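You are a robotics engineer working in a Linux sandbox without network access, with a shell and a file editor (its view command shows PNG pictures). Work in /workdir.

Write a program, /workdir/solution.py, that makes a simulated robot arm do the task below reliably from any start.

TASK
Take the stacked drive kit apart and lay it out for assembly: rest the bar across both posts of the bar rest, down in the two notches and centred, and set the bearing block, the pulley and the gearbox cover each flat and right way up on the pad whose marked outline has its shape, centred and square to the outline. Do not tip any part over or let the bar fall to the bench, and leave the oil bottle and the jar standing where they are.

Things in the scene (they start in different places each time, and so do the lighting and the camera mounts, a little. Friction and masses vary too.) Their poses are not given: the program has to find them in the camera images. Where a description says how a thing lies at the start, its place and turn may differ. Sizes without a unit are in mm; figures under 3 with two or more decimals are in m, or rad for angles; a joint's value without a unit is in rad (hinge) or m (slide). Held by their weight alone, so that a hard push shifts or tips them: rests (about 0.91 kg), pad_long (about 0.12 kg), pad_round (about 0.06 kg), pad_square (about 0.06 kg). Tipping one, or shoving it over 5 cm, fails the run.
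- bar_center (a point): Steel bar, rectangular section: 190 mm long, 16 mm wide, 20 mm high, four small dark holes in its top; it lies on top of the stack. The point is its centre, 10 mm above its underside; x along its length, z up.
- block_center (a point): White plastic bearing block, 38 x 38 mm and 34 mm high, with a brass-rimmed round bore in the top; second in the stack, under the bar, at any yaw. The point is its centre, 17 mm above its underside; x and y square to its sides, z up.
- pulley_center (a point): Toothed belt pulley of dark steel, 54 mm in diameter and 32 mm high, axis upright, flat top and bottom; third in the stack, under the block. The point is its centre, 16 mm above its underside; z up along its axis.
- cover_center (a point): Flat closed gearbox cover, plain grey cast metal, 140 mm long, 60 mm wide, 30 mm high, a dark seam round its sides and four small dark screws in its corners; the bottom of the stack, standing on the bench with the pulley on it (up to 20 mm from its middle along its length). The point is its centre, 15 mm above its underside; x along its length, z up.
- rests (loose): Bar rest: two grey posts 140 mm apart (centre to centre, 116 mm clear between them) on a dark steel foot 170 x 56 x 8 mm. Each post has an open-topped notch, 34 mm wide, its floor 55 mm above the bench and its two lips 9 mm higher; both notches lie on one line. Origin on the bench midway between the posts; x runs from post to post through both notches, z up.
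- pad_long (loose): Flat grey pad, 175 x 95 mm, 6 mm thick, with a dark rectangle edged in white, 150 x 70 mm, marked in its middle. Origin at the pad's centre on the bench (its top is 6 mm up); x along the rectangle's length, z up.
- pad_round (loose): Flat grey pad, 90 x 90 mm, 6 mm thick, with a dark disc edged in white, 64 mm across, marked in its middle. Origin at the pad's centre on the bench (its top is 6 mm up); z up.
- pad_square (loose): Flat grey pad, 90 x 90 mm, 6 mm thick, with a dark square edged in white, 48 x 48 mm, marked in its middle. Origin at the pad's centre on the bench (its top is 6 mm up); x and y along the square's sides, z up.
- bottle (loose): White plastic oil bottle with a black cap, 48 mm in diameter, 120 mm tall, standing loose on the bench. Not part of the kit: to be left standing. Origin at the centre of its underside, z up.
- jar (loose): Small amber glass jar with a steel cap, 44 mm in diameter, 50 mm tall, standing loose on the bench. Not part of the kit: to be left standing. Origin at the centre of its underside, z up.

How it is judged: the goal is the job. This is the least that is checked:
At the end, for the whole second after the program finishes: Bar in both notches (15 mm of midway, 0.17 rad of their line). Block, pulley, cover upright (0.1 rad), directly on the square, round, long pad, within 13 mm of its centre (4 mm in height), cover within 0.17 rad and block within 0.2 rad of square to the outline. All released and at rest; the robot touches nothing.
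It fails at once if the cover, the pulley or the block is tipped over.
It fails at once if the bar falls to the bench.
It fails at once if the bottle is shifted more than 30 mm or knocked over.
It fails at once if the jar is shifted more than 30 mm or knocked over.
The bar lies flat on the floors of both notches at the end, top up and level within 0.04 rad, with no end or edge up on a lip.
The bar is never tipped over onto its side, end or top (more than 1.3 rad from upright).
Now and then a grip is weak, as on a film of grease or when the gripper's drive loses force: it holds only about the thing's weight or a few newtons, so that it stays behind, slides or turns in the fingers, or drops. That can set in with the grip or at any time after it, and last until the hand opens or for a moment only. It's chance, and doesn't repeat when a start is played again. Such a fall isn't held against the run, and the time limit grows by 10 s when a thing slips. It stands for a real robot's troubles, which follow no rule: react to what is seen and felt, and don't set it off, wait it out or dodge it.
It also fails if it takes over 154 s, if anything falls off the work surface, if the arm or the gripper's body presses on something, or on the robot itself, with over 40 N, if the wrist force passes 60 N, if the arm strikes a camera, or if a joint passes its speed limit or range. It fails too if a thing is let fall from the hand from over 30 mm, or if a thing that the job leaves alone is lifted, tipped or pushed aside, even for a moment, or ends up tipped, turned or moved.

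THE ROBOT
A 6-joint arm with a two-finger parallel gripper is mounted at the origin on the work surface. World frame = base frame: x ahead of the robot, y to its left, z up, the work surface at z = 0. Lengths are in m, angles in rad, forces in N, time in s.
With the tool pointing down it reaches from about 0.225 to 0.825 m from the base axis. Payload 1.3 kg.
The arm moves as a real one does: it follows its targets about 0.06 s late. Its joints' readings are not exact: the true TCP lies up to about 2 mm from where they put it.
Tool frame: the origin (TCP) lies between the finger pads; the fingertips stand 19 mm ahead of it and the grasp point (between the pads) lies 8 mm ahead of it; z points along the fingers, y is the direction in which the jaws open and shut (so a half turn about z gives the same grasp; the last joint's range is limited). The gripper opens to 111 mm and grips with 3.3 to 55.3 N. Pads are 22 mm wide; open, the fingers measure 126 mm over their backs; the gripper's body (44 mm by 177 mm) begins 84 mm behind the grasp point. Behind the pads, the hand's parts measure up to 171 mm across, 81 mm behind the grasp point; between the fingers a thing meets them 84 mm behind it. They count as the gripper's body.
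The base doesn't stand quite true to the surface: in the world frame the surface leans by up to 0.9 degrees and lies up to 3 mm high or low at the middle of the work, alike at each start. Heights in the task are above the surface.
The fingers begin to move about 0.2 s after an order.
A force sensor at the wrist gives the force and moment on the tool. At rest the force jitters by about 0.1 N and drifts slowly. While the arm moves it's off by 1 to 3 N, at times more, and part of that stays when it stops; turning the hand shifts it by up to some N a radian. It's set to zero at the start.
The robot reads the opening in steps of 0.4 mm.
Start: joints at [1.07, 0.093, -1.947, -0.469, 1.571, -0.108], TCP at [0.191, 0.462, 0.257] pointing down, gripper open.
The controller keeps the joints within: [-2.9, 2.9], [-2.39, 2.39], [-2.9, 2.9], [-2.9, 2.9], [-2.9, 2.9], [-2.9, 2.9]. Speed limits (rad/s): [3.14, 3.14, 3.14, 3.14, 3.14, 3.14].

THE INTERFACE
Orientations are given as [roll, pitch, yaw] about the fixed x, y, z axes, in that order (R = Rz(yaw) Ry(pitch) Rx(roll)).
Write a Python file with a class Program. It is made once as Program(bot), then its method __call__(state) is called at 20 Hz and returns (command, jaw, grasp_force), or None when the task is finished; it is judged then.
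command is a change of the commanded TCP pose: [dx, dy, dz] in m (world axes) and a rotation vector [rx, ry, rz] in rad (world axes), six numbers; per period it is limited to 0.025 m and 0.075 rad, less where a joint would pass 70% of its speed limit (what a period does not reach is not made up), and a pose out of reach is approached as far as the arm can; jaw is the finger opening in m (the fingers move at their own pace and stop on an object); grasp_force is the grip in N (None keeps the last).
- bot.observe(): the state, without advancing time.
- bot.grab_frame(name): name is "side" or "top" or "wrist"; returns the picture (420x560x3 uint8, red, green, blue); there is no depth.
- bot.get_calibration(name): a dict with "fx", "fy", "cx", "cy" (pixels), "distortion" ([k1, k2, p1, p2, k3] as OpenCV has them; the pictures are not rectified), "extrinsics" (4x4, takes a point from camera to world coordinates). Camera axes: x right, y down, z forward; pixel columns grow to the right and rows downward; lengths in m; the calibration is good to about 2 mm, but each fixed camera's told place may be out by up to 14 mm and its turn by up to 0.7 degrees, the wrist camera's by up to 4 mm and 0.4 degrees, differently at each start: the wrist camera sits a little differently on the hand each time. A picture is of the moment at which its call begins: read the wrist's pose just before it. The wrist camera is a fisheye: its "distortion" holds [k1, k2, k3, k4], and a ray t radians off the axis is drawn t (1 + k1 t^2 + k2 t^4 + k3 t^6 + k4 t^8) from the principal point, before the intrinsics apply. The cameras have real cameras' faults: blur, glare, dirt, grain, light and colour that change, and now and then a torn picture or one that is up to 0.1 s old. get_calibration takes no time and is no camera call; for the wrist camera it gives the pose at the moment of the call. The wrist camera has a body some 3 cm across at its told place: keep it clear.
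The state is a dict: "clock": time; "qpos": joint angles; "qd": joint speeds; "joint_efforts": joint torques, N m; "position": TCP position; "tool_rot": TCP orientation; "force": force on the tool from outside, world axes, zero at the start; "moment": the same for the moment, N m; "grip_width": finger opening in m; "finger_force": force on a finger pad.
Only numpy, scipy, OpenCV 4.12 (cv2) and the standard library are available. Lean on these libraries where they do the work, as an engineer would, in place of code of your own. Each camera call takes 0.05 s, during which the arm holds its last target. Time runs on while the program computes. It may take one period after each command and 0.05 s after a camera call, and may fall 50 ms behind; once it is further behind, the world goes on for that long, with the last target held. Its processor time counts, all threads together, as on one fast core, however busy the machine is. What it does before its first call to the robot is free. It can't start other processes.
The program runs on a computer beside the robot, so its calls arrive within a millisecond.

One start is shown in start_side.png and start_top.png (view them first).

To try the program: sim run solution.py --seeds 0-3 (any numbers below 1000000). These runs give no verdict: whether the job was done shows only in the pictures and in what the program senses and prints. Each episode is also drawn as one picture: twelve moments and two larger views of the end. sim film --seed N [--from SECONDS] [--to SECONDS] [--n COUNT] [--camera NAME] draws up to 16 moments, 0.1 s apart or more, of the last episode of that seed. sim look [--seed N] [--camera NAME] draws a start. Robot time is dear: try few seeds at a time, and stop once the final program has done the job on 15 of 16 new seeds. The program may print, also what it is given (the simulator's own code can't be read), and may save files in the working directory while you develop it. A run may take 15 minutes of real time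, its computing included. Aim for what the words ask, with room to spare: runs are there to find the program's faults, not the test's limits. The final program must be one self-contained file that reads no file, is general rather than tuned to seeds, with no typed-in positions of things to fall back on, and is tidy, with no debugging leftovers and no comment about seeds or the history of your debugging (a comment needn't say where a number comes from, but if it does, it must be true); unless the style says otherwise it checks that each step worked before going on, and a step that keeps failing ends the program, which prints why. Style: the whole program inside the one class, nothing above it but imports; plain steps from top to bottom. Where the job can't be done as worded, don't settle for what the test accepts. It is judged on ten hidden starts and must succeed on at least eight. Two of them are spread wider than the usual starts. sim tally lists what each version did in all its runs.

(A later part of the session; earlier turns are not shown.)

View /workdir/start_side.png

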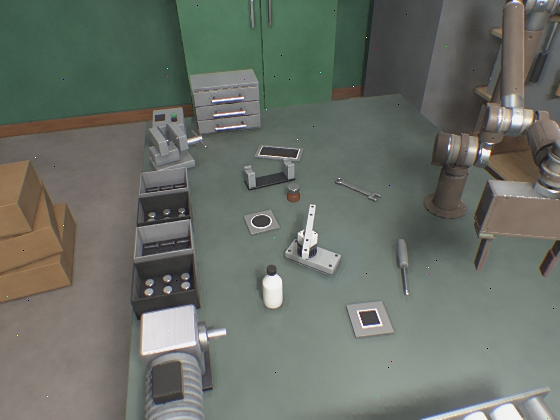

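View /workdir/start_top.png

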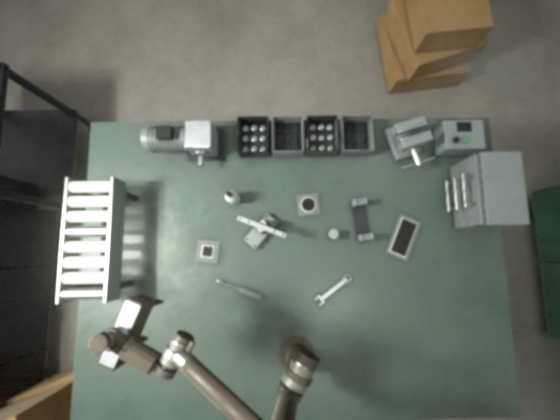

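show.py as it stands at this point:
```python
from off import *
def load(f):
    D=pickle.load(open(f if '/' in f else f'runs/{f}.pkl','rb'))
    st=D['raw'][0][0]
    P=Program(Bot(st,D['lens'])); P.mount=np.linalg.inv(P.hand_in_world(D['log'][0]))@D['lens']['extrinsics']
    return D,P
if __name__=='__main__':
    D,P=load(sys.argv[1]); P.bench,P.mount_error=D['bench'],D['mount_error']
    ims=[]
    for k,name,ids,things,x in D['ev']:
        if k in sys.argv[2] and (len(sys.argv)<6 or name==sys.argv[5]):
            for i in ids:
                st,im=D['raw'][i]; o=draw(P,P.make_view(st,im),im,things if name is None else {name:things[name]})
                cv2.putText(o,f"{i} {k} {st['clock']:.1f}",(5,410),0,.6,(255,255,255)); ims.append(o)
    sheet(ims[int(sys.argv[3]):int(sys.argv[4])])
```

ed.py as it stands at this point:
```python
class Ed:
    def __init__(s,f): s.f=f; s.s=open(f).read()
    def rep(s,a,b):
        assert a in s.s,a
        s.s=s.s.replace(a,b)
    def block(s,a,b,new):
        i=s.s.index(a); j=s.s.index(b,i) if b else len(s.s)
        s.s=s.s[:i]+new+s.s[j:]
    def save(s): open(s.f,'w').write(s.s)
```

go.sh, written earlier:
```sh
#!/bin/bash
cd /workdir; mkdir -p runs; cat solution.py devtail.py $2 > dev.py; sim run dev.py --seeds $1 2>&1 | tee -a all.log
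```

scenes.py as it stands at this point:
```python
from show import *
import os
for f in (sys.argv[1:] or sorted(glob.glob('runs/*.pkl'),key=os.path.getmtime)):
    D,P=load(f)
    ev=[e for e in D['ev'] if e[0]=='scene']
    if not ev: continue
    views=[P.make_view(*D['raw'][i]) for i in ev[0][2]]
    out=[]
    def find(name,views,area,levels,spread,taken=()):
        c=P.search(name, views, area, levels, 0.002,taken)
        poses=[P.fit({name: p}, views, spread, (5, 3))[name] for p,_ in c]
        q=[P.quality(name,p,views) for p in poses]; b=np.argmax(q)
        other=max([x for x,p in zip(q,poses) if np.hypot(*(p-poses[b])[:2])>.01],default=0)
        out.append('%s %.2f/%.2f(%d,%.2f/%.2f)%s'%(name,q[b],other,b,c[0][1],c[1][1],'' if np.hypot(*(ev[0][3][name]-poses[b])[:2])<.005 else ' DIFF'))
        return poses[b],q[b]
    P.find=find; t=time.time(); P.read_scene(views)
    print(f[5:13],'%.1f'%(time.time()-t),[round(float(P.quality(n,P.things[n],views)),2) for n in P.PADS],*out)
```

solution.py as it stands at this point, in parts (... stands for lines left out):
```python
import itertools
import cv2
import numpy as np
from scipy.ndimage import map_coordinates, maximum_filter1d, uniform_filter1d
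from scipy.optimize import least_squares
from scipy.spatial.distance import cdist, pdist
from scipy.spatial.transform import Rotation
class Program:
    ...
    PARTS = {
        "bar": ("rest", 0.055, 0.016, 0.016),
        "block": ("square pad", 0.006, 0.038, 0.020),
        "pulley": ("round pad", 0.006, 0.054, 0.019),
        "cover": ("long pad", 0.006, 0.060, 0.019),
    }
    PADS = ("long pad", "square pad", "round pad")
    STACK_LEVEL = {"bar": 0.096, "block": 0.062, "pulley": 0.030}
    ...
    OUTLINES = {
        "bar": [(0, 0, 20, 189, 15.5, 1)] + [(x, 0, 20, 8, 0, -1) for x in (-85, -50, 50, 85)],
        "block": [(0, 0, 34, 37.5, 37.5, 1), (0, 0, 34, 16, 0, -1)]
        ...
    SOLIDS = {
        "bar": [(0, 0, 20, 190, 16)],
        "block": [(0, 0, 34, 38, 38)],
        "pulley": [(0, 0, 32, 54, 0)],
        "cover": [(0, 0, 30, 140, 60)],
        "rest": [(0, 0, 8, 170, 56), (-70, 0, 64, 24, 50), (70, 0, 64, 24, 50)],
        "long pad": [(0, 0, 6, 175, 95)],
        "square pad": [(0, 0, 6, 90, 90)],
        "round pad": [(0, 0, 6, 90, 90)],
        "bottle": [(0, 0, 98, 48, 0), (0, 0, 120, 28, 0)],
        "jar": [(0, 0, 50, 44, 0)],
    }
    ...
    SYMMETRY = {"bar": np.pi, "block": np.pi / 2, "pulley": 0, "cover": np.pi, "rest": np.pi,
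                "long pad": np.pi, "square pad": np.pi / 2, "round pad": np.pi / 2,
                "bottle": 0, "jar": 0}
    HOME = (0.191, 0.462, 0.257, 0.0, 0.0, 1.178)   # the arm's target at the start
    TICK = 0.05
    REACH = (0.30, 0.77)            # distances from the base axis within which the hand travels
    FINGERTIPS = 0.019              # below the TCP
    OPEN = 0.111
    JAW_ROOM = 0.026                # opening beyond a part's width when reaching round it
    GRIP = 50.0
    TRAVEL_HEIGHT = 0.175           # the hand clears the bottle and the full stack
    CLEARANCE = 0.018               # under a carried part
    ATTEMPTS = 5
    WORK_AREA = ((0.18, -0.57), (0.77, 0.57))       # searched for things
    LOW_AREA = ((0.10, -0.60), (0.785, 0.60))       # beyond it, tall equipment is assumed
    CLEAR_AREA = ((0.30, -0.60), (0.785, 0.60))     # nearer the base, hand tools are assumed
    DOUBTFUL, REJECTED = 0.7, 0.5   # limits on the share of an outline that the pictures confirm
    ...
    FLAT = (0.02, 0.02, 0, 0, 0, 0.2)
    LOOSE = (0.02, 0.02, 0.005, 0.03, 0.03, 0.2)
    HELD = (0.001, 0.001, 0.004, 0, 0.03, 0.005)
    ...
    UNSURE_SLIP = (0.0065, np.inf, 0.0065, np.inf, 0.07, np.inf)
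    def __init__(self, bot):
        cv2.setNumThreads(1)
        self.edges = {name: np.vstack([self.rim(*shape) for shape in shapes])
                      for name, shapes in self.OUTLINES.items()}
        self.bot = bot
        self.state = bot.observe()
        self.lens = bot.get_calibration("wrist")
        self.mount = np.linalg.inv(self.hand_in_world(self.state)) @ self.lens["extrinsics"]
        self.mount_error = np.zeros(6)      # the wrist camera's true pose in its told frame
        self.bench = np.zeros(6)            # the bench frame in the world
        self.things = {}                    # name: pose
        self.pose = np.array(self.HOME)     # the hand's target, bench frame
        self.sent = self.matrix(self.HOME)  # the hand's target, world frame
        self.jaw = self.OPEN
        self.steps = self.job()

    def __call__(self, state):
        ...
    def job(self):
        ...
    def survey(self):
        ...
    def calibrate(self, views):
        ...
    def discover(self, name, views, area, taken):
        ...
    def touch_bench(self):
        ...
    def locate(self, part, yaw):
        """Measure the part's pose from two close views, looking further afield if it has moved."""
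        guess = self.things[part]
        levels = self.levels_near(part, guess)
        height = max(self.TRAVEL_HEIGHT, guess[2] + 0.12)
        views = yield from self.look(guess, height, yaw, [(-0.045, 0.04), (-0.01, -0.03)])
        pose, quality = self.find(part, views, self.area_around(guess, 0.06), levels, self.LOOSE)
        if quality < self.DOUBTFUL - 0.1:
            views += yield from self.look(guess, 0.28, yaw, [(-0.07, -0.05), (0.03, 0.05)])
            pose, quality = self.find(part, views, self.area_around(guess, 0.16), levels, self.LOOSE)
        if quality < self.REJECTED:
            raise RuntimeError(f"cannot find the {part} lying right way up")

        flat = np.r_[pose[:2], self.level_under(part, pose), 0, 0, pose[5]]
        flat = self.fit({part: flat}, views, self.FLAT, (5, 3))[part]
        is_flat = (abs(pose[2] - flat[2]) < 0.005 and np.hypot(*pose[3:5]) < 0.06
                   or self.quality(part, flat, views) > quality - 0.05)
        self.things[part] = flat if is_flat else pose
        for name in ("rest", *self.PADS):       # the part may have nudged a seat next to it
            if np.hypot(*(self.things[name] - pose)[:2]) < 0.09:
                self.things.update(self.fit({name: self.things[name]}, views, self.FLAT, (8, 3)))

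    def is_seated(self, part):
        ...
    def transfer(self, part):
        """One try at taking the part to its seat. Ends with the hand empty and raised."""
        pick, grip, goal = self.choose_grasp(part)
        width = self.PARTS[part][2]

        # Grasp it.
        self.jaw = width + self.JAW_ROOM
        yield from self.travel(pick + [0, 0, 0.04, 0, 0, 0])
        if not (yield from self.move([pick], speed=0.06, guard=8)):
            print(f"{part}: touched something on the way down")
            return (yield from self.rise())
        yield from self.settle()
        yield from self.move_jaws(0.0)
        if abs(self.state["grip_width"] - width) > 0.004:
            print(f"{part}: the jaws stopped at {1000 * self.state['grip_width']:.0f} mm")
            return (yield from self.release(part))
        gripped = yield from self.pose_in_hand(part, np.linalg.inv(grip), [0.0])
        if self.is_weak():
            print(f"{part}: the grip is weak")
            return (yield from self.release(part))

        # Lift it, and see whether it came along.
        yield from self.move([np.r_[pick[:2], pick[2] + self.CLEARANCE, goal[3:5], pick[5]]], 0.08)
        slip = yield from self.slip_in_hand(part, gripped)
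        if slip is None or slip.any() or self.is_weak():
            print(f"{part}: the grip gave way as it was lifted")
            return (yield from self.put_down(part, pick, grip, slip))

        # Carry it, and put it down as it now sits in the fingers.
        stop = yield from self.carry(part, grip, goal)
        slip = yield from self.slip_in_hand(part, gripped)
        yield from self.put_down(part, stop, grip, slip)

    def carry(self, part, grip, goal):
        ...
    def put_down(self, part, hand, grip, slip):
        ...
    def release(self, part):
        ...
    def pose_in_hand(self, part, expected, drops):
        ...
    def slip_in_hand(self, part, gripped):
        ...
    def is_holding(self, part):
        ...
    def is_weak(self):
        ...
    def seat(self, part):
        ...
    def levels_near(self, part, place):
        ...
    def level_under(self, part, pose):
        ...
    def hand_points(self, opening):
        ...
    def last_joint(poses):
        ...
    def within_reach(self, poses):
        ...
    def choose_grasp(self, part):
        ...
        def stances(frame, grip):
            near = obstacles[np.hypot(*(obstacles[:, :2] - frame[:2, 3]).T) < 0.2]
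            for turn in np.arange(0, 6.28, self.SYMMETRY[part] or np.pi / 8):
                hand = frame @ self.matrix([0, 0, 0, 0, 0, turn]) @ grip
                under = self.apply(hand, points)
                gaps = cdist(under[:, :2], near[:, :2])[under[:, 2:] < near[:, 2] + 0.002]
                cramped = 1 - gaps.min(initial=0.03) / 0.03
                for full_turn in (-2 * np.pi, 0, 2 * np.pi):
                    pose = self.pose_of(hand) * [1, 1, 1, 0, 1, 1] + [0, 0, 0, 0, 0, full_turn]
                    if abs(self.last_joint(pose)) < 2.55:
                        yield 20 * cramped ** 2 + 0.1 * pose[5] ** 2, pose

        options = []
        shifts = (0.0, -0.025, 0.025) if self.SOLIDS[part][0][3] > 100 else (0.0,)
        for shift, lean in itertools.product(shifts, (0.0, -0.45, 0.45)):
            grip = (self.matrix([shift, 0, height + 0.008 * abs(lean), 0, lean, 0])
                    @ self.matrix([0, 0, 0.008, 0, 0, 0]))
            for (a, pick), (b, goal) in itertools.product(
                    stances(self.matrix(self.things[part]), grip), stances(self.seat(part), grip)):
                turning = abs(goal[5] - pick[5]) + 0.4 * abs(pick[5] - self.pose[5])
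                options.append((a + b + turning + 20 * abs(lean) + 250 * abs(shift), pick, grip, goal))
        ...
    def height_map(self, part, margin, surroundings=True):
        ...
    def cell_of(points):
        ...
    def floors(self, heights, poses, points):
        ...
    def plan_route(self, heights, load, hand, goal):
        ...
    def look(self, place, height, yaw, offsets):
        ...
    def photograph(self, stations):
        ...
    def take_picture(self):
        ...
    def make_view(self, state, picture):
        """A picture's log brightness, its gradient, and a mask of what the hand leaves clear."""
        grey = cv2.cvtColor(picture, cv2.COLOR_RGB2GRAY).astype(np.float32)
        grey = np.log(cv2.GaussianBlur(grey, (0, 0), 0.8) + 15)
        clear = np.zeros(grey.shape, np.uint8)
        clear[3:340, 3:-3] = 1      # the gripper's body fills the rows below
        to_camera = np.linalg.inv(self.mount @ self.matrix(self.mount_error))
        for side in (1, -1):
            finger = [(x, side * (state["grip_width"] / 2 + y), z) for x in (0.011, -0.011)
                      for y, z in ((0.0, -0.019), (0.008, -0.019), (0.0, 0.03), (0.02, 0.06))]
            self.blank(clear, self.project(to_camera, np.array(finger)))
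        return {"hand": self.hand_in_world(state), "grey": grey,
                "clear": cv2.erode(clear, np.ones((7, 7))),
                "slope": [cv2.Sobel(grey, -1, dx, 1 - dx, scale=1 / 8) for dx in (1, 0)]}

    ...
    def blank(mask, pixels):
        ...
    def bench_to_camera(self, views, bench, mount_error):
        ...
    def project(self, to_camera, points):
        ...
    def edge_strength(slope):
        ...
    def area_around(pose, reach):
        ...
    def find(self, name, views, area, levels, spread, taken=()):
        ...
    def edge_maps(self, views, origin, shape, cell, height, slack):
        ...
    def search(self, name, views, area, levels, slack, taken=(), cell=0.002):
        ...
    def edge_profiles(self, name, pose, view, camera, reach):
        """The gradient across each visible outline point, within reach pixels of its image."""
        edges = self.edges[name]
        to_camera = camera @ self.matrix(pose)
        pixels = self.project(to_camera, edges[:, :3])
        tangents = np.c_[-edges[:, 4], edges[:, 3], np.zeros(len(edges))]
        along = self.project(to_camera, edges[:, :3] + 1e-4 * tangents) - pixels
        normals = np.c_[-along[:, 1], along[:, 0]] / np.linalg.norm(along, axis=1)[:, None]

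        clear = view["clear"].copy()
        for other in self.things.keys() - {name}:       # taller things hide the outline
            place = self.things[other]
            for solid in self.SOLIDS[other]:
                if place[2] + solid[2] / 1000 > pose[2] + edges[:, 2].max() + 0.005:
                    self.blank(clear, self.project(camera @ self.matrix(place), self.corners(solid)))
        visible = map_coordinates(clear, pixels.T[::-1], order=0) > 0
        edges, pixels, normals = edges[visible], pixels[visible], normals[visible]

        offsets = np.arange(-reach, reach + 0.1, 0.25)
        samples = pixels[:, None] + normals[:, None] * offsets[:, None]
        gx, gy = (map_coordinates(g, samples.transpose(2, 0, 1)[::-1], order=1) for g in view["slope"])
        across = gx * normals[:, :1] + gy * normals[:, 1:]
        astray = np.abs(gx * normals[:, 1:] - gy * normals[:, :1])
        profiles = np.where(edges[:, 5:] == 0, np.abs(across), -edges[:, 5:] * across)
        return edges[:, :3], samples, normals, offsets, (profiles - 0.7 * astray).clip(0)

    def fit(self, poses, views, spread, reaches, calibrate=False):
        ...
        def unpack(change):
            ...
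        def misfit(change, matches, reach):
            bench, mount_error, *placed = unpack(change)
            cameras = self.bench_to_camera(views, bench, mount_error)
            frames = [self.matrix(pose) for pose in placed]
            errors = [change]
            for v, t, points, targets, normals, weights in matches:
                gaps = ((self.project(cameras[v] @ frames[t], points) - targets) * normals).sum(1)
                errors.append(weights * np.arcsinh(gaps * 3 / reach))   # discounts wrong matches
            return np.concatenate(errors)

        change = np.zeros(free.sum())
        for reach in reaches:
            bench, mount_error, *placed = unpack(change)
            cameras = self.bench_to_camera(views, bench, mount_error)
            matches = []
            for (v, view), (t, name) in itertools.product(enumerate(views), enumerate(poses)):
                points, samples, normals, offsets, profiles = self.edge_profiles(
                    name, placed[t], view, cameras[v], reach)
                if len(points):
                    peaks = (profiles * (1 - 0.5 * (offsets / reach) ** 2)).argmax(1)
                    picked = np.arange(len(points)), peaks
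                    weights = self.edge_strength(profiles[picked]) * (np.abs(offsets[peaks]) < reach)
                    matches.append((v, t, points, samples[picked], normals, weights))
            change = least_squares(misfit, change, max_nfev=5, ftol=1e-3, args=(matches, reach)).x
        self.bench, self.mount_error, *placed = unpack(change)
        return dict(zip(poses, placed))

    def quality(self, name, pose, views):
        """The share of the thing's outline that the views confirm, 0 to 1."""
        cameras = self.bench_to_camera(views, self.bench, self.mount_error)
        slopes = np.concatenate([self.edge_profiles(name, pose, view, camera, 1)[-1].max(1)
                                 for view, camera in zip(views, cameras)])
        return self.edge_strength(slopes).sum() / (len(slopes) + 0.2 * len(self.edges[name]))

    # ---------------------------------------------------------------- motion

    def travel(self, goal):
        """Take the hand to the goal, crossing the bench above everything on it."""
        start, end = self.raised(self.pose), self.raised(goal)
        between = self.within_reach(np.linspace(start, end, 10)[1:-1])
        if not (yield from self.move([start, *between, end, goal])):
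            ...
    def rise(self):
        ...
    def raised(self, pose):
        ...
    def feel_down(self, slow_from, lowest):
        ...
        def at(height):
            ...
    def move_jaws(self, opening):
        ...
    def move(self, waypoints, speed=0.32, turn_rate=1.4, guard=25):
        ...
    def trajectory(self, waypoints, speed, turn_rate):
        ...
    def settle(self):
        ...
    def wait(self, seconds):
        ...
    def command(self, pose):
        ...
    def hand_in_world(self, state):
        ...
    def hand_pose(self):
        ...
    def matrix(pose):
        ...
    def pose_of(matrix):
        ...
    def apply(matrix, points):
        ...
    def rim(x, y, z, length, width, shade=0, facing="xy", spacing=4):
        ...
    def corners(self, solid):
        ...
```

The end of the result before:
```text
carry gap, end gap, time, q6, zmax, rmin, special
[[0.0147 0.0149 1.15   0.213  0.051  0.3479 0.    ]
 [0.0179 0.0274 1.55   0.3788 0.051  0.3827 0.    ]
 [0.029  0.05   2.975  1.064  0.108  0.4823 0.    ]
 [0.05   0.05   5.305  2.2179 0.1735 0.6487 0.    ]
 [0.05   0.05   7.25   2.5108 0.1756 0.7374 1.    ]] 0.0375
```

```bash
cd /workdir; cat solution.py devtail.py | sed 's/20 \* abs(lean) + 250 \* abs(shift)/20 * abs(lean - {"bar": 0, "block": 0.45, "pulley": -0.45, "cover": 0.45}[part]) + 250 * abs(shift - 0.025 * (part in ("bar", "cover")))/' > dev_lean.py; sim run dev_lean.py --seeds 18 2>&1 | tee -a all.log;  sed 's/PLANS_HERE/[{"bar":.8,"block":.85,"pulley":.8}]/' t_drop.py > t_drop1.py; ./go.sh 19-20 t_drop1.py | grep -v "down True"
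```

```text
seed 18: ran (93.22 s, 3.92 s of it while the program computed)
  peaks (forces smoothed over 0.04 s; joint_speed as a share of its limit): {'wrist_N': 5.56, 'joint_speed': 0.59}
  printed:
    [21.7] bench [ 0.0003  0.0099 -0.0059] mount [-0.0023 -0.0012 -0.0002  0.0035  0.0067 -0.0164] bar 0.88 rest 0.81 jar 0.93 bottle 0.60 bottle 0.84 cover 0.83
    FILE runs/0329f03f.pkl
    [26.4] down True above lowest 8.1
    [27.6] SPECIAL GRIP bar [0.025 0.    0.024 0.    0.    0.   ]
    [30.0] find bar [ 0.4238 -0.2057  0.0961 -0.0055 -0.0036  2.2394] 0.85
    [30.0] SPECIAL GRIP bar [0.025 0.    0.024 0.    0.    0.   ]
    [39.6] down True above lowest 4.7
    [43.3] find bar [ 0.3383  0.3841  0.0546 -0.0117  0.0075  0.0964] 0.88
    bar: seated, 1.2 mm off centre, 0.013 rad off square
    [43.3] SPECIAL GRIP block [0.0035 0.     0.0308 0.     0.45   0.    ]
    [47.3] find block [ 0.4271 -0.2087  0.0621 -0.0188 -0.0128  1.1954] 0.89
    [47.3] SPECIAL GRIP block [0.0035 0.     0.0308 0.     0.45   0.    ]
    [56.5] down True above lowest 4.4
    [60.7] find block [ 0.5432  0.3484  0.0047  0.012  -0.0102  0.2906] 0.89
    block: seated, 1.3 mm off centre, 0.006 rad off square
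    [60.7] SPECIAL GRIP pulley [-0.0035  0.      0.0298  0.     -0.45    0.    ]
    [64.3] find pulley [ 0.4271 -0.2108  0.0308 -0.0168  0.0165 -0.0034] 0.72
    [64.3] SPECIAL GRIP pulley [-0.0035  0.      0.0298  0.     -0.45    0.    ]
    [71.6] down True above lowest 4.7
    [76.0] find pulley [ 0.6563 -0.1987  0.0062 -0.0323  0.0469 -0.0011] 0.75
    pulley: seated, 2.6 mm off centre, 0.000 rad off square
    [76.0] SPECIAL GRIP cover [0.0035 0.     0.0298 0.     0.45   0.    ]
    [79.0] find cover [ 0.4288 -0.2109 -0.0012  0.0249 -0.0077  2.8896] 0.85
    [79.0] SPECIAL GRIP cover [0.0035 0.     0.0298 0.     0.45   0.    ]
    [82.1] inhand cover [ -1.1   0.2  -3.   -0.  -26.4   6.6] w 0.0598 ff 49.9 [-0.  -0.  -0.4]
    [87.4] down True above lowest 4.9
    [91.7] find cover [ 0.5636  0.1127  0.0047  0.003  -0.0155  0.0852] 0.75
    cover: seated, 1.5 mm off centre, 0.002 rad off square
    Done: all four parts are laid out.
seed 18 drawn, picture: /workdir/pics/film_24_18.png
1 run
seed 19: ran (59.3 s, 4.85 s of it while the program computed)
  peaks (forces smoothed over 0.04 s; joint_speed as a share of its limit): {'wrist_N': 4.69, 'joint_speed': 0.41}
  printed:
    [21.8] bench [-0.0002  0.0085 -0.0036] mount [ 0.     -0.0007 -0.001  -0.0014  0.0081 -0.0177] bar 0.89 rest 0.78 jar 0.90 bottle 0.65 bottle 0.88 cover 0.84
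    FILE runs/030818c2.pkl
    [31.0] find bar [ 0.4219 -0.3493  0.0955 -0.0116 -0.0081  2.1535] 0.85
    [34.5] inhand bar [  0.5  -0.3  -3.2  -0.  -29.2   3.3] w 0.0158 ff 49.9 [ 0.1 -0.3 -2.7]
    [34.5] PLAN {'bar': 0.8, 'block': 0.85, 'pulley': 0.8}
    [37.4] LOOSEN bar [ 0.375  0.128  0.07   0.     0.    -0.367]
    [37.7] WEAK ONSET carry 0.0
    bar: the grip gave way as it was carried
    [42.0] find bar [0.3743 0.1817 0.0056 0.0693 0.0725 3.026 ] 0.49
    [44.5] find bar [0.3742 0.1808 0.005  0.0803 0.0564 3.0291] 0.56
    bar: not seated, 72.9 mm off centre, 0.362 rad off square
    [55.2] find bar [ 0.3989  0.2513  0.0574 -0.0483 -0.0737  0.2617] 0.41
    [57.7] find bar [ 0.3995  0.2509  0.0582 -0.0746 -0.061   0.2626] 0.48
    Stopped at 57.7 s: cannot find the bar lying right way up.
seed 20: ran (55.01 s, 4.81 s of it while the program computed)
  peaks (forces smoothed over 0.04 s; joint_speed as a share of its limit): {'wrist_N': 5.9, 'joint_speed': 0.41}
  printed:
    [23.2] bench [-0.      0.01   -0.0044] mount [-0.0019  0.0011  0.0003  0.0063  0.0081 -0.0112] bar 0.91 rest 0.79 jar 0.94 bottle 0.68 bottle 0.86 cover 0.88
    FILE runs/02ec345e.pkl
    [30.5] find bar [ 0.6094 -0.091   0.0954 -0.0027 -0.0061  2.3849] 0.86
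    [33.9] inhand bar [  0.7  -0.6  -3.9  -0.1 -32.5   6. ] w 0.0158 ff 49.9 [ 1.8 -1.9 -3.1]
    [33.9] PLAN {'bar': 0.8, 'block': 0.85, 'pulley': 0.8}
    [36.2] LOOSEN bar [ 0.43   0.202  0.062  0.     0.    -0.246]
    [36.4] WEAK ONSET carry 0.0
    bar: the grip gave way as it was carried
    [37.4] inhand bar [ 0.3 -1.3  3.2  0.  -8.9 -3. ] w 0.0004 ff 0.0 [ 1.5 -0.7 -0.8]
    [40.6] find bar [0.4079 0.2099 0.0026 0.107  0.0528 2.923 ] 0.5
    [43.1] find bar [0.4077 0.2086 0.0023 0.1492 0.0371 2.9222] 0.56
    bar: not seated, 79.1 mm off centre, 0.030 rad off square
    [46.6] WEAK ONSET slip 8.8
    bar: the grip is weak
    [50.8] find bar [0.4083 0.2105 0.0028 0.0228 0.0517 2.9123] 0.45
    [53.3] find bar [0.4084 0.2106 0.0037 0.0192 0.0544 2.9169] 0.5
    Stopped at 53.3 s: cannot find the bar lying right way up.
seed 19 drawn, picture: /workdir/pics/film_26_19.png
seed 20 drawn, picture: /workdir/pics/film_26_20.png
2 run
```

```bash
cd /workdir; python3 show.py 030818c2 find,hand 5 17 bar; cp m.png m2.png; python3 show.py 02ec345e find,hand 5 14 bar; wc -l solution.py; python3 -c "import solution"
```

View /workdir/m2.png

View /workdir/m.png

```text
803 solution.py
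```

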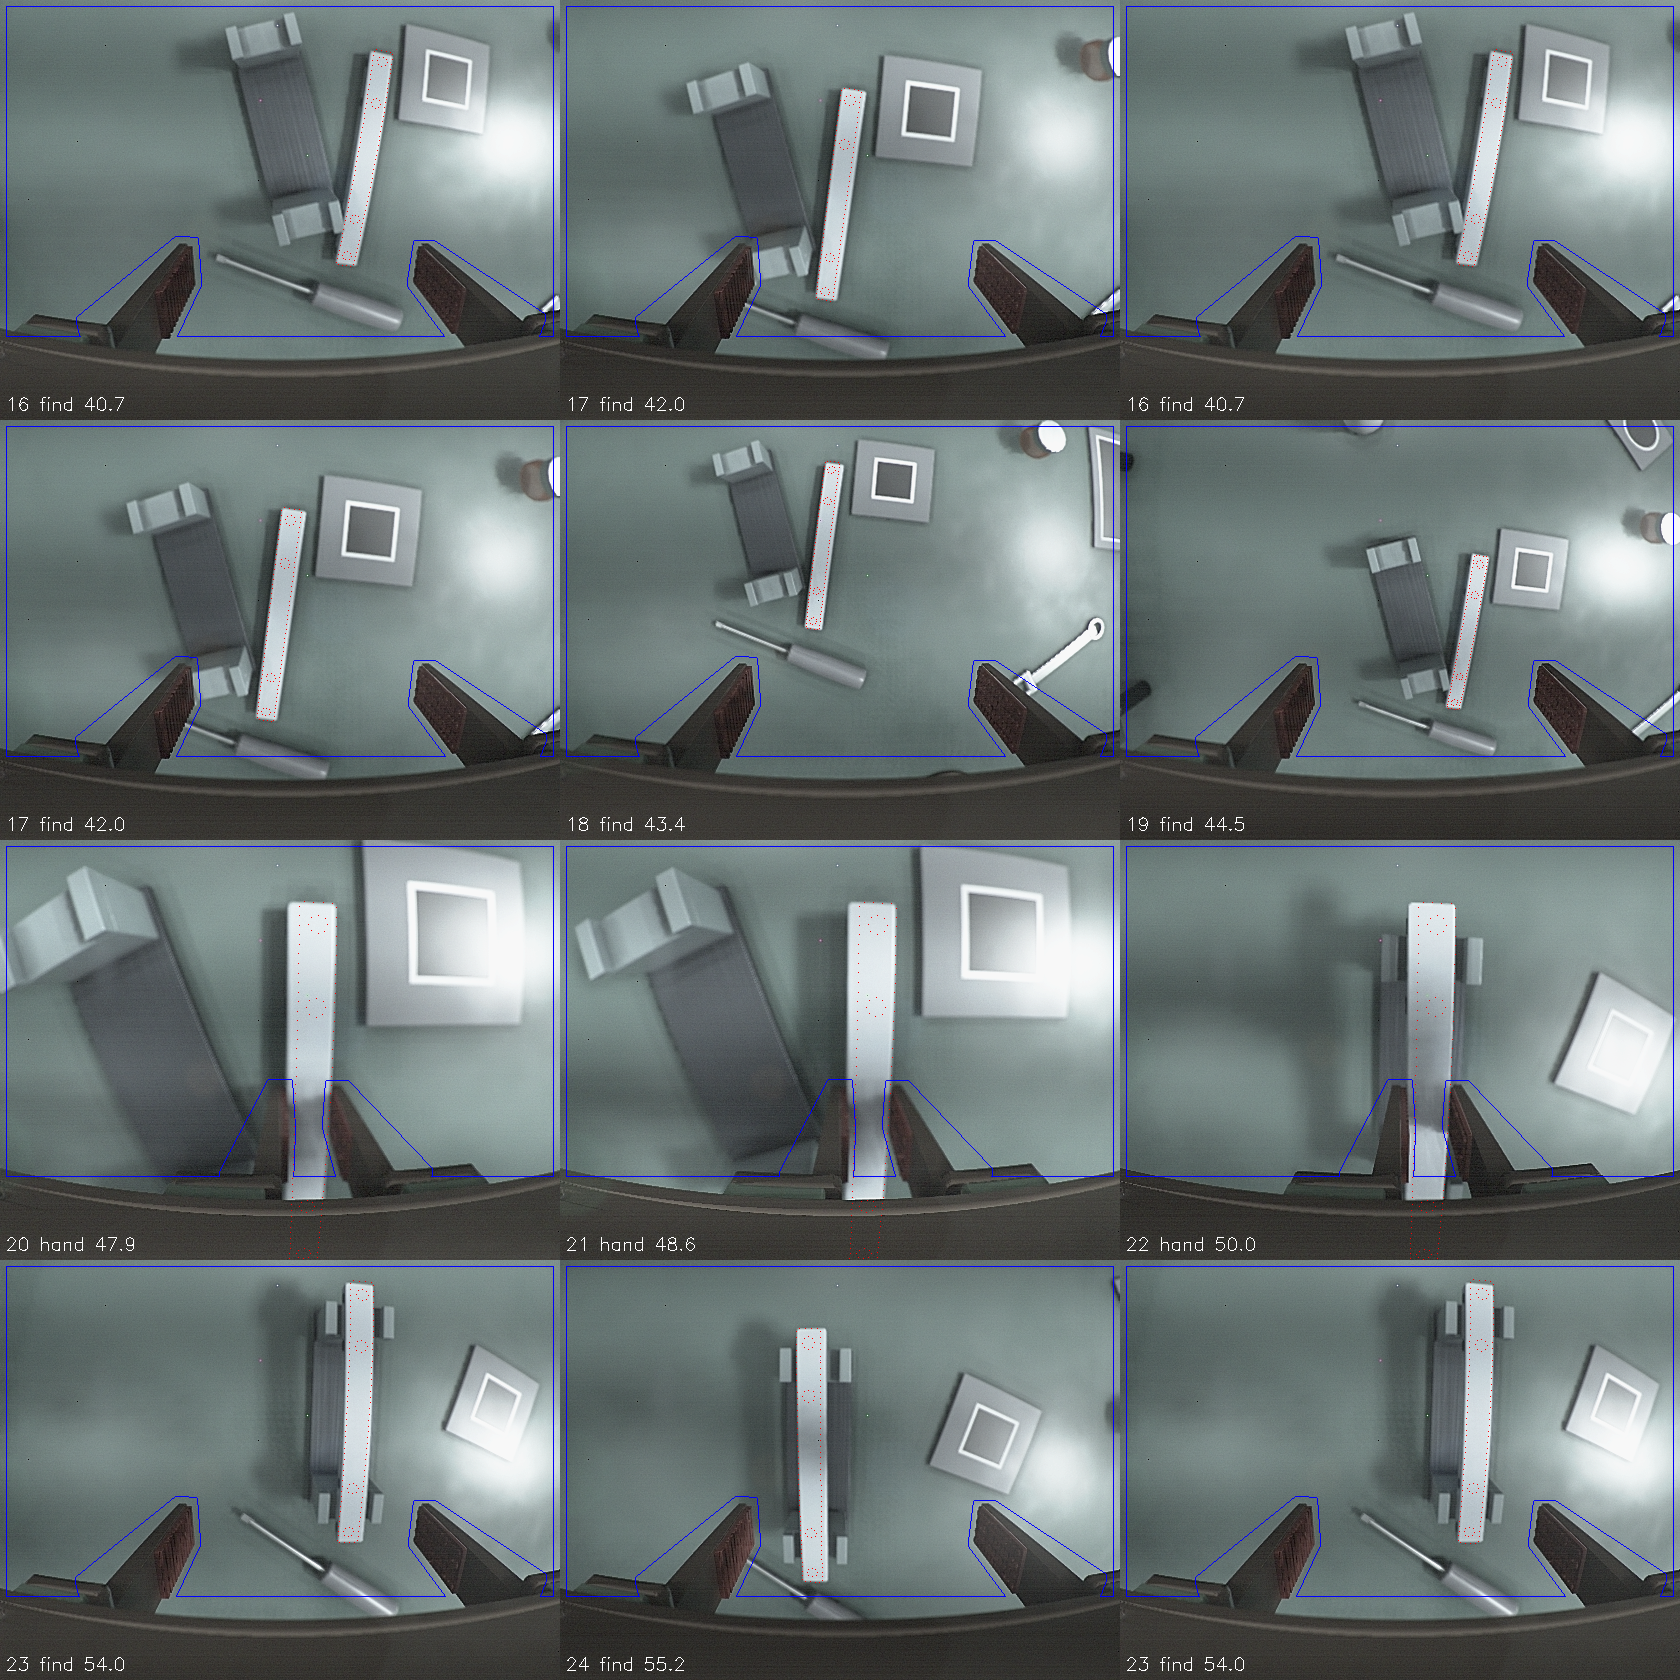

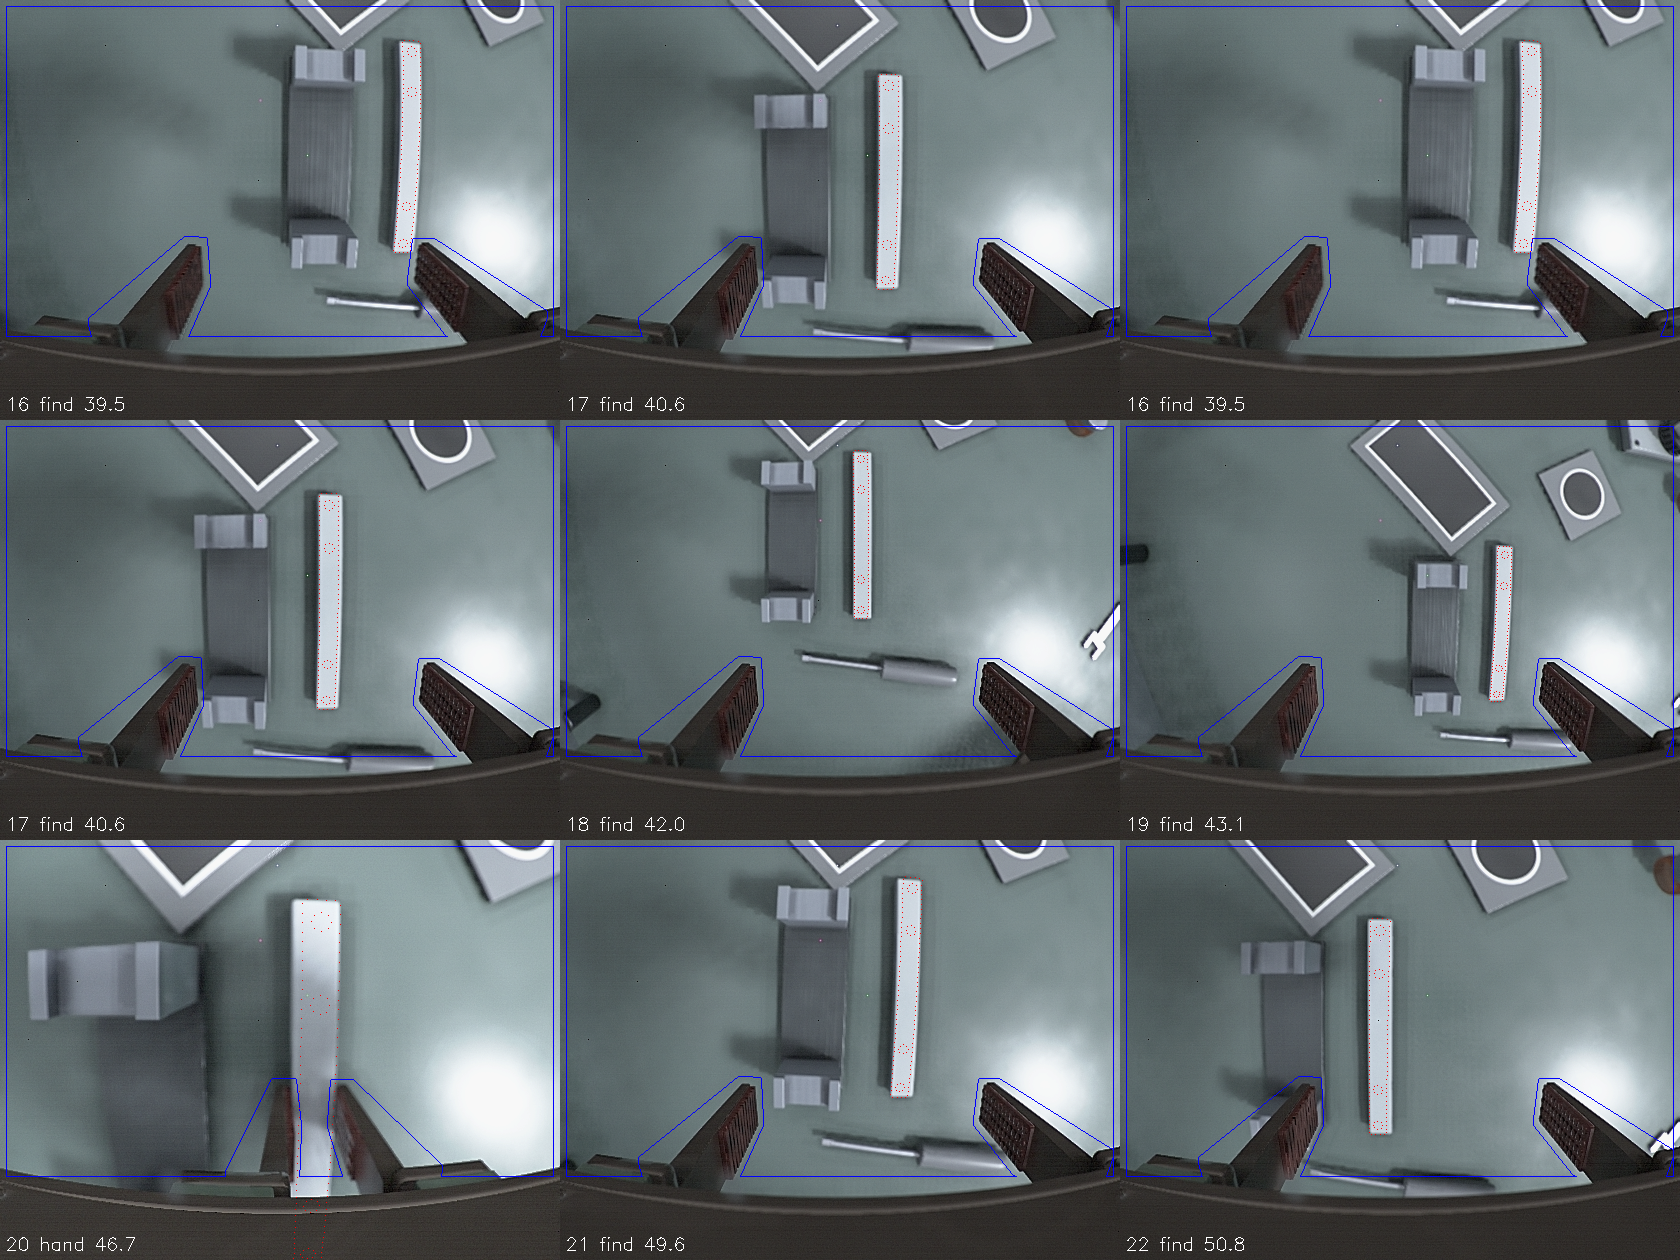

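```bash
cd /workdir; cat > edit7.py <<'E'
from ed import Ed
e=Ed('solution.py'); rep,block=e.rep,e.block
rep("return edges[:, :3], samples, normals, offsets, (profiles","return edges, samples, normals, offsets, (profiles")
rep("                points, samples, normals, offsets, profiles = self.edge_profiles(","                edges, samples, normals, offsets, profiles = self.edge_profiles(")
rep("                if len(points):","                if len(edges):")
rep("picked = np.arange(len(points)), peaks","picked = np.arange(len(edges)), peaks")
rep("matches.append((v, t, points, samples[picked]","matches.append((v, t, edges[:, :3], samples[picked]")
block("    def quality(self","    # ---------------------------------------------------------------- motion",'''    def quality(self, name, pose, views, shades=(-1, 0, 1)):
        """The share of the thing's outlines of these shades that the views confirm, 0 to 1."""
        slopes = []
        for view, camera in zip(views, self.bench_to_camera(views, self.bench, self.mount_error)):
            edges, *_, profiles = self.edge_profiles(name, pose, view, camera, 1)
            slopes.extend(profiles.max(1)[np.isin(edges[:, 5], shades)])
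        unseen = 0.2 * np.isin(self.edges[name][:, 5], shades).sum()
        return self.edge_strength(np.array(slopes)).sum() / (len(slopes) + unseen)

''')
rep("""            raise RuntimeError(f"cannot find the {part} lying right way up")
""","""            raise RuntimeError(f"cannot find the {part} lying right way up")
        has_holes = (self.edges[part][:, 5] == -1).any()
        if has_holes and self.quality(part, pose, views, shades=[-1]) < 0.2:
            raise RuntimeError(f"the {part} has tipped over: the holes in its top do not show")
""")
rep("""- width) > 0.004:""","""- width) > 0.0025:""")
e.save()
E
python3 edit7.py; cat > marks.py <<'E'
from show import *
import os
Q={}
for f in sorted(glob.glob('runs/*.pkl'),key=os.path.getmtime):
    D,P=load(f); P.bench,P.mount_error=D['bench'],D['mount_error']
    for k,name,ids,things,x in D['ev']:
        if k=='find' and name!='pulley':
            P.things=things; views=[P.make_view(*D['raw'][i]) for i in ids]; p=things[name]
            Q.setdefault(name,[]).append((round(float(P.quality(name,p,views,[-1])),2),round(float(P.quality(name,p,views)),2)))
for k,v in Q.items(): print(k,len(v),sorted(v)[:14])
E
python3 marks.py; sed -n 95,300p solution.py; awk 'length>100' solution.py | wc -l
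```

```text
bar 50 [(0.01, 0.41), (0.01, 0.45), (0.01, 0.49), (0.01, 0.5), (0.02, 0.48), (0.02, 0.5), (0.02, 0.56), (0.02, 0.56), (0.77, 0.77), (0.83, 0.83), (0.86, 0.86), (0.87, 0.85), (0.88, 0.84), (0.88, 0.88)]
block 43 [(0.0, 0.31), (0.02, 0.37), (0.04, 0.24), (0.33, 0.49), (0.8, 0.72), (0.83, 0.79), (0.86, 0.78), (0.86, 0.78), (0.87, 0.83), (0.88, 0.76), (0.88, 0.77), (0.88, 0.78), (0.88, 0.82), (0.88, 0.84)]
cover 37 [(0.78, 0.81), (0.82, 0.78), (0.82, 0.84), (0.82, 0.84), (0.82, 0.84), (0.82, 0.84), (0.83, 0.75), (0.83, 0.84), (0.83, 0.85), (0.83, 0.86), (0.84, 0.85), (0.84, 0.86), (0.85, 0.81), (0.86, 0.8)]
        self.state = bot.observe()
        self.lens = bot.get_calibration("wrist")
        self.mount = np.linalg.inv(self.hand_in_world(self.state)) @ self.lens["extrinsics"]
        self.mount_error = np.zeros(6)      # the wrist camera's true pose in its told frame
        self.bench = np.zeros(6)            # the bench frame in the world
        self.things = {}                    # name: pose
        self.pose = np.array(self.HOME)     # the hand's target, bench frame
        self.sent = self.matrix(self.HOME)  # the hand's target, world frame
        self.jaw = self.OPEN
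        self.steps = self.job()

    def __call__(self, state):
        self.state = state
        try:
            return next(self.steps, None)
        except RuntimeError as reason:
            print(f"Stopped at {state['clock']:.1f} s: {reason}.")
            return None

    # ---------------------------------------------------------------- the job

    def job(self):
        yield from self.survey()
        yield from self.touch_bench()
        for part in self.PARTS:
            yield from self.locate(part, self.choose_grasp(part)[0][5])
            for _ in range(self.ATTEMPTS):
                yield from self.transfer(part)
                yield from self.locate(part, self.pose[5])
                if self.is_seated(part):
                    break
            else:
                raise RuntimeError(f"the {part} is not on its seat after {self.ATTEMPTS} tries")
        print("Done: all four parts are laid out.")

    def survey(self):
        """Scan the bench, calibrate on the pads, and find everything else."""
        stations = [(0.53, y, 0.35, 0, 0, y) for y in (0.38, 0.13, -0.13, -0.38)]
        stations += [(0.38, y, 0.29, 0, 0, y - np.pi / 2) for y in (-0.38, -0.18, 0.04, 0.26, 0.46)]
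        views = yield from self.photograph(np.array(stations))
        self.calibrate(views)
        for name in (*self.PADS, "bar", "rest", "jar", "bottle"):
            if name not in self.things:
                yield from self.discover(name, views, self.WORK_AREA, list(self.things.values()))
        top = self.things["bar"]
        yield from self.discover("cover", views, self.area_around(top, 0.05), [])
        for name in ("block", "pulley"):
            self.things[name] = np.r_[top[:2], self.STACK_LEVEL[name], 0, 0, 0]

    def calibrate(self, views):
        """Find the three pads and fit the bench plane and the camera's mount to their marks."""
        candidates = [self.search(name, views, self.WORK_AREA, [0.0], 0.006) for name in self.PADS]
        layouts = [layout for layout in itertools.product(*candidates)
                   if pdist([pose[:2] for pose, _ in layout]).min() > 0.08]
        if not layouts:
            raise RuntimeError("cannot tell the three pads apart")
        best = max(layouts, key=lambda layout: sum(score for _, score in layout))
        pads = {name: pose for name, (pose, _) in zip(self.PADS, best)}
        for name, pose in self.fit(pads, views, self.FLAT, (12, 6, 3), calibrate=True).items():
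            if self.quality(name, pose, views) > self.DOUBTFUL:
                self.things[name] = pose

    def discover(self, name, views, area, taken):
        """Find a thing in the scan, away from the places taken; look closer if in doubt."""
        levels = [self.STACK_LEVEL.get(name, 0.0)]
        for _ in range(3):
            pose, quality = self.find(name, views, area, levels, self.FLAT, taken)
            if quality < self.DOUBTFUL:
                close = yield from self.look(pose, 0.24, self.pose[5], [(-0.07, 0.03), (-0.04, -0.02)])
                pose, quality = self.find(name, close, self.area_around(pose, 0.05), levels, self.FLAT)
            if quality > self.REJECTED:
                self.things[name] = pose
                return
            taken = [*taken, pose]
        raise RuntimeError(f"cannot find the {name}")

    def touch_bench(self):
        """Touch bare bench with the fingertips: pictures alone leave heights a few mm out."""
        self.jaw = 0.02
        spots = np.array([(x, y, self.FINGERTIPS, 0, 0, self.pose[5])
                          for x in np.arange(0.35, 0.7, 0.02) for y in np.arange(-0.4, 0.4, 0.02)])
        floors = self.floors(self.height_map(None, 0.03), spots, self.hand_points(self.jaw))
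        detours = np.hypot(*(spots - self.things["bar"])[:, :2].T)
        spot = spots[np.argmin(1000 * floors + detours)]
        yield from self.travel(spot + [0, 0, 0.03, 0, 0, 0])
        felt = yield from self.feel_down(spot[2] + 0.009, spot[2] - 0.009)
        error = self.hand_pose()[2] - spot[2]
        if not felt or abs(error) > 0.009:
            raise RuntimeError("the bench is not at the height at which it was seen")
        self.bench[2] += error
        self.mount[2, 3] += error
        self.pose[2] -= error
        yield from self.rise()

    def locate(self, part, yaw):
        """Measure the part's pose from two close views, looking further afield if it has moved."""
        guess = self.things[part]
        levels = self.levels_near(part, guess)
        height = max(self.TRAVEL_HEIGHT, guess[2] + 0.12)
        views = yield from self.look(guess, height, yaw, [(-0.045, 0.04), (-0.01, -0.03)])
        pose, quality = self.find(part, views, self.area_around(guess, 0.06), levels, self.LOOSE)
        if quality < self.DOUBTFUL - 0.1:
            views += yield from self.look(guess, 0.28, yaw, [(-0.07, -0.05), (0.03, 0.05)])
            pose, quality = self.find(part, views, self.area_around(guess, 0.16), levels, self.LOOSE)
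        if quality < self.REJECTED:
            raise RuntimeError(f"cannot find the {part} lying right way up")
        has_holes = (self.edges[part][:, 5] == -1).any()
        if has_holes and self.quality(part, pose, views, shades=[-1]) < 0.2:
            raise RuntimeError(f"the {part} has tipped over: the holes in its top do not show")

        flat = np.r_[pose[:2], self.level_under(part, pose), 0, 0, pose[5]]
        flat = self.fit({part: flat}, views, self.FLAT, (5, 3))[part]
        is_flat = (abs(pose[2] - flat[2]) < 0.005 and np.hypot(*pose[3:5]) < 0.06
                   or self.quality(part, flat, views) > quality - 0.05)
        self.things[part] = flat if is_flat else pose
        for name in ("rest", *self.PADS):       # the part may have nudged a seat next to it
            if np.hypot(*(self.things[name] - pose)[:2]) < 0.09:
                self.things.update(self.fit({name: self.things[name]}, views, self.FLAT, (8, 3)))

    def is_seated(self, part):
        """Whether the part lies centred, square and flat on its seat."""
        error = self.pose_of(np.linalg.inv(self.seat(part)) @ self.matrix(self.things[part]))
        period = self.SYMMETRY[part]
        twist = abs((error[5] + period / 2) % period - period / 2) if period else 0.0
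        offset = np.hypot(*error[:2])
        at_ends = offset + twist * self.SOLIDS[part][0][3] / 2000
        seated = at_ends < 0.007 and twist < 0.08 and np.abs(error[2:5]).max() < 0.001
        print(f"{part}: {'seated' if seated else 'not seated'},"
              f" {1000 * offset:.1f} mm off centre, {twist:.3f} rad off square")
        return seated

    def transfer(self, part):
        """One try at taking the part to its seat. Ends with the hand empty and raised."""
        pick, grip, goal = self.choose_grasp(part)
        width = self.PARTS[part][2]

        # Grasp it.
        self.jaw = width + self.JAW_ROOM
        yield from self.travel(pick + [0, 0, 0.04, 0, 0, 0])
        if not (yield from self.move([pick], speed=0.06, guard=8)):
            print(f"{part}: touched something on the way down")
            return (yield from self.rise())
        yield from self.settle()
        yield from self.move_jaws(0.0)
        if abs(self.state["grip_width"] - width) > 0.0025:
            print(f"{part}: the jaws stopped at {1000 * self.state['grip_width']:.0f} mm")
            return (yield from self.release(part))
        gripped = yield from self.pose_in_hand(part, np.linalg.inv(grip), [0.0])
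        if self.is_weak():
            print(f"{part}: the grip is weak")
            return (yield from self.release(part))

        # Lift it, and see whether it came along.
        yield from self.move([np.r_[pick[:2], pick[2] + self.CLEARANCE, goal[3:5], pick[5]]], 0.08)
        slip = yield from self.slip_in_hand(part, gripped)
        if slip is None or slip.any() or self.is_weak():
            print(f"{part}: the grip gave way as it was lifted")
            return (yield from self.put_down(part, pick, grip, slip))

        # Carry it, and put it down as it now sits in the fingers.
        stop = yield from self.carry(part, grip, goal)
        slip = yield from self.slip_in_hand(part, gripped)
        yield from self.put_down(part, stop, grip, slip)

    def carry(self, part, grip, goal):
        """Carry the part to above the goal, and return the hand pose at which to put it down.

        If the grip weakens on the way, that is at the first clear place on the bench.
        """
        lean = self.matrix([0, 0, 0, *goal[3:5], 0])
        underside = self.rim(*self.SOLIDS[part][0], spacing=12)[:, :3] * [1, 1, 0]
        load = self.apply(lean @ np.linalg.inv(grip), underside)
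        hand = self.apply(lean, self.hand_points(self.PARTS[part][2]))
        heights = self.height_map(part, 0.016)
        poses = self.trajectory(self.plan_route(heights, load, hand, goal), 0.2, 1.0)

        on_bench = -load[:, 2].min()
        clear = self.floors(heights, poses, np.vstack([load, hand])) < on_bench + 0.001
        force, weak = np.array(self.state["force"]), False
        for pose, is_clear in zip(poses, clear):
            yield from self.command(pose)
            weak = weak or self.is_weak()
            if not self.is_holding(part) or (weak and is_clear):
                print(f"{part}: the grip gave way as it was carried")
                return np.r_[pose[:2], on_bench, pose[3:]]
            if np.linalg.norm(self.state["force"] - force) > 12:
                print(f"{part}: met something on the way, going over the top")
                yield from self.travel(goal + [0, 0, 0.04, 0, 0, 0])
                break
        return goal

    def put_down(self, part, hand, grip, slip):
        """Rest the part where this hand pose would have it, allowing for its slip, and let go."""
        resting = self.matrix(hand) @ np.linalg.inv(grip)
        self.things[part] = self.pose_of(resting)
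        if slip is None:
            return (yield from self.rise())
        height = hand[2]
        if slip.any():
            moved = self.pose_of(resting @ np.linalg.inv(self.matrix(slip)) @ grip)
            height = moved[2]
            above = np.r_[moved[:2], max(height, self.pose[2]), 0, moved[4], hand[5]]
            yield from self.move([above], speed=0.06, turn_rate=0.5, guard=8)
        yield from self.feel_down(height + 0.005, max(height - 0.01, hand[2] - 0.005))
        yield from self.release(part)

9
```

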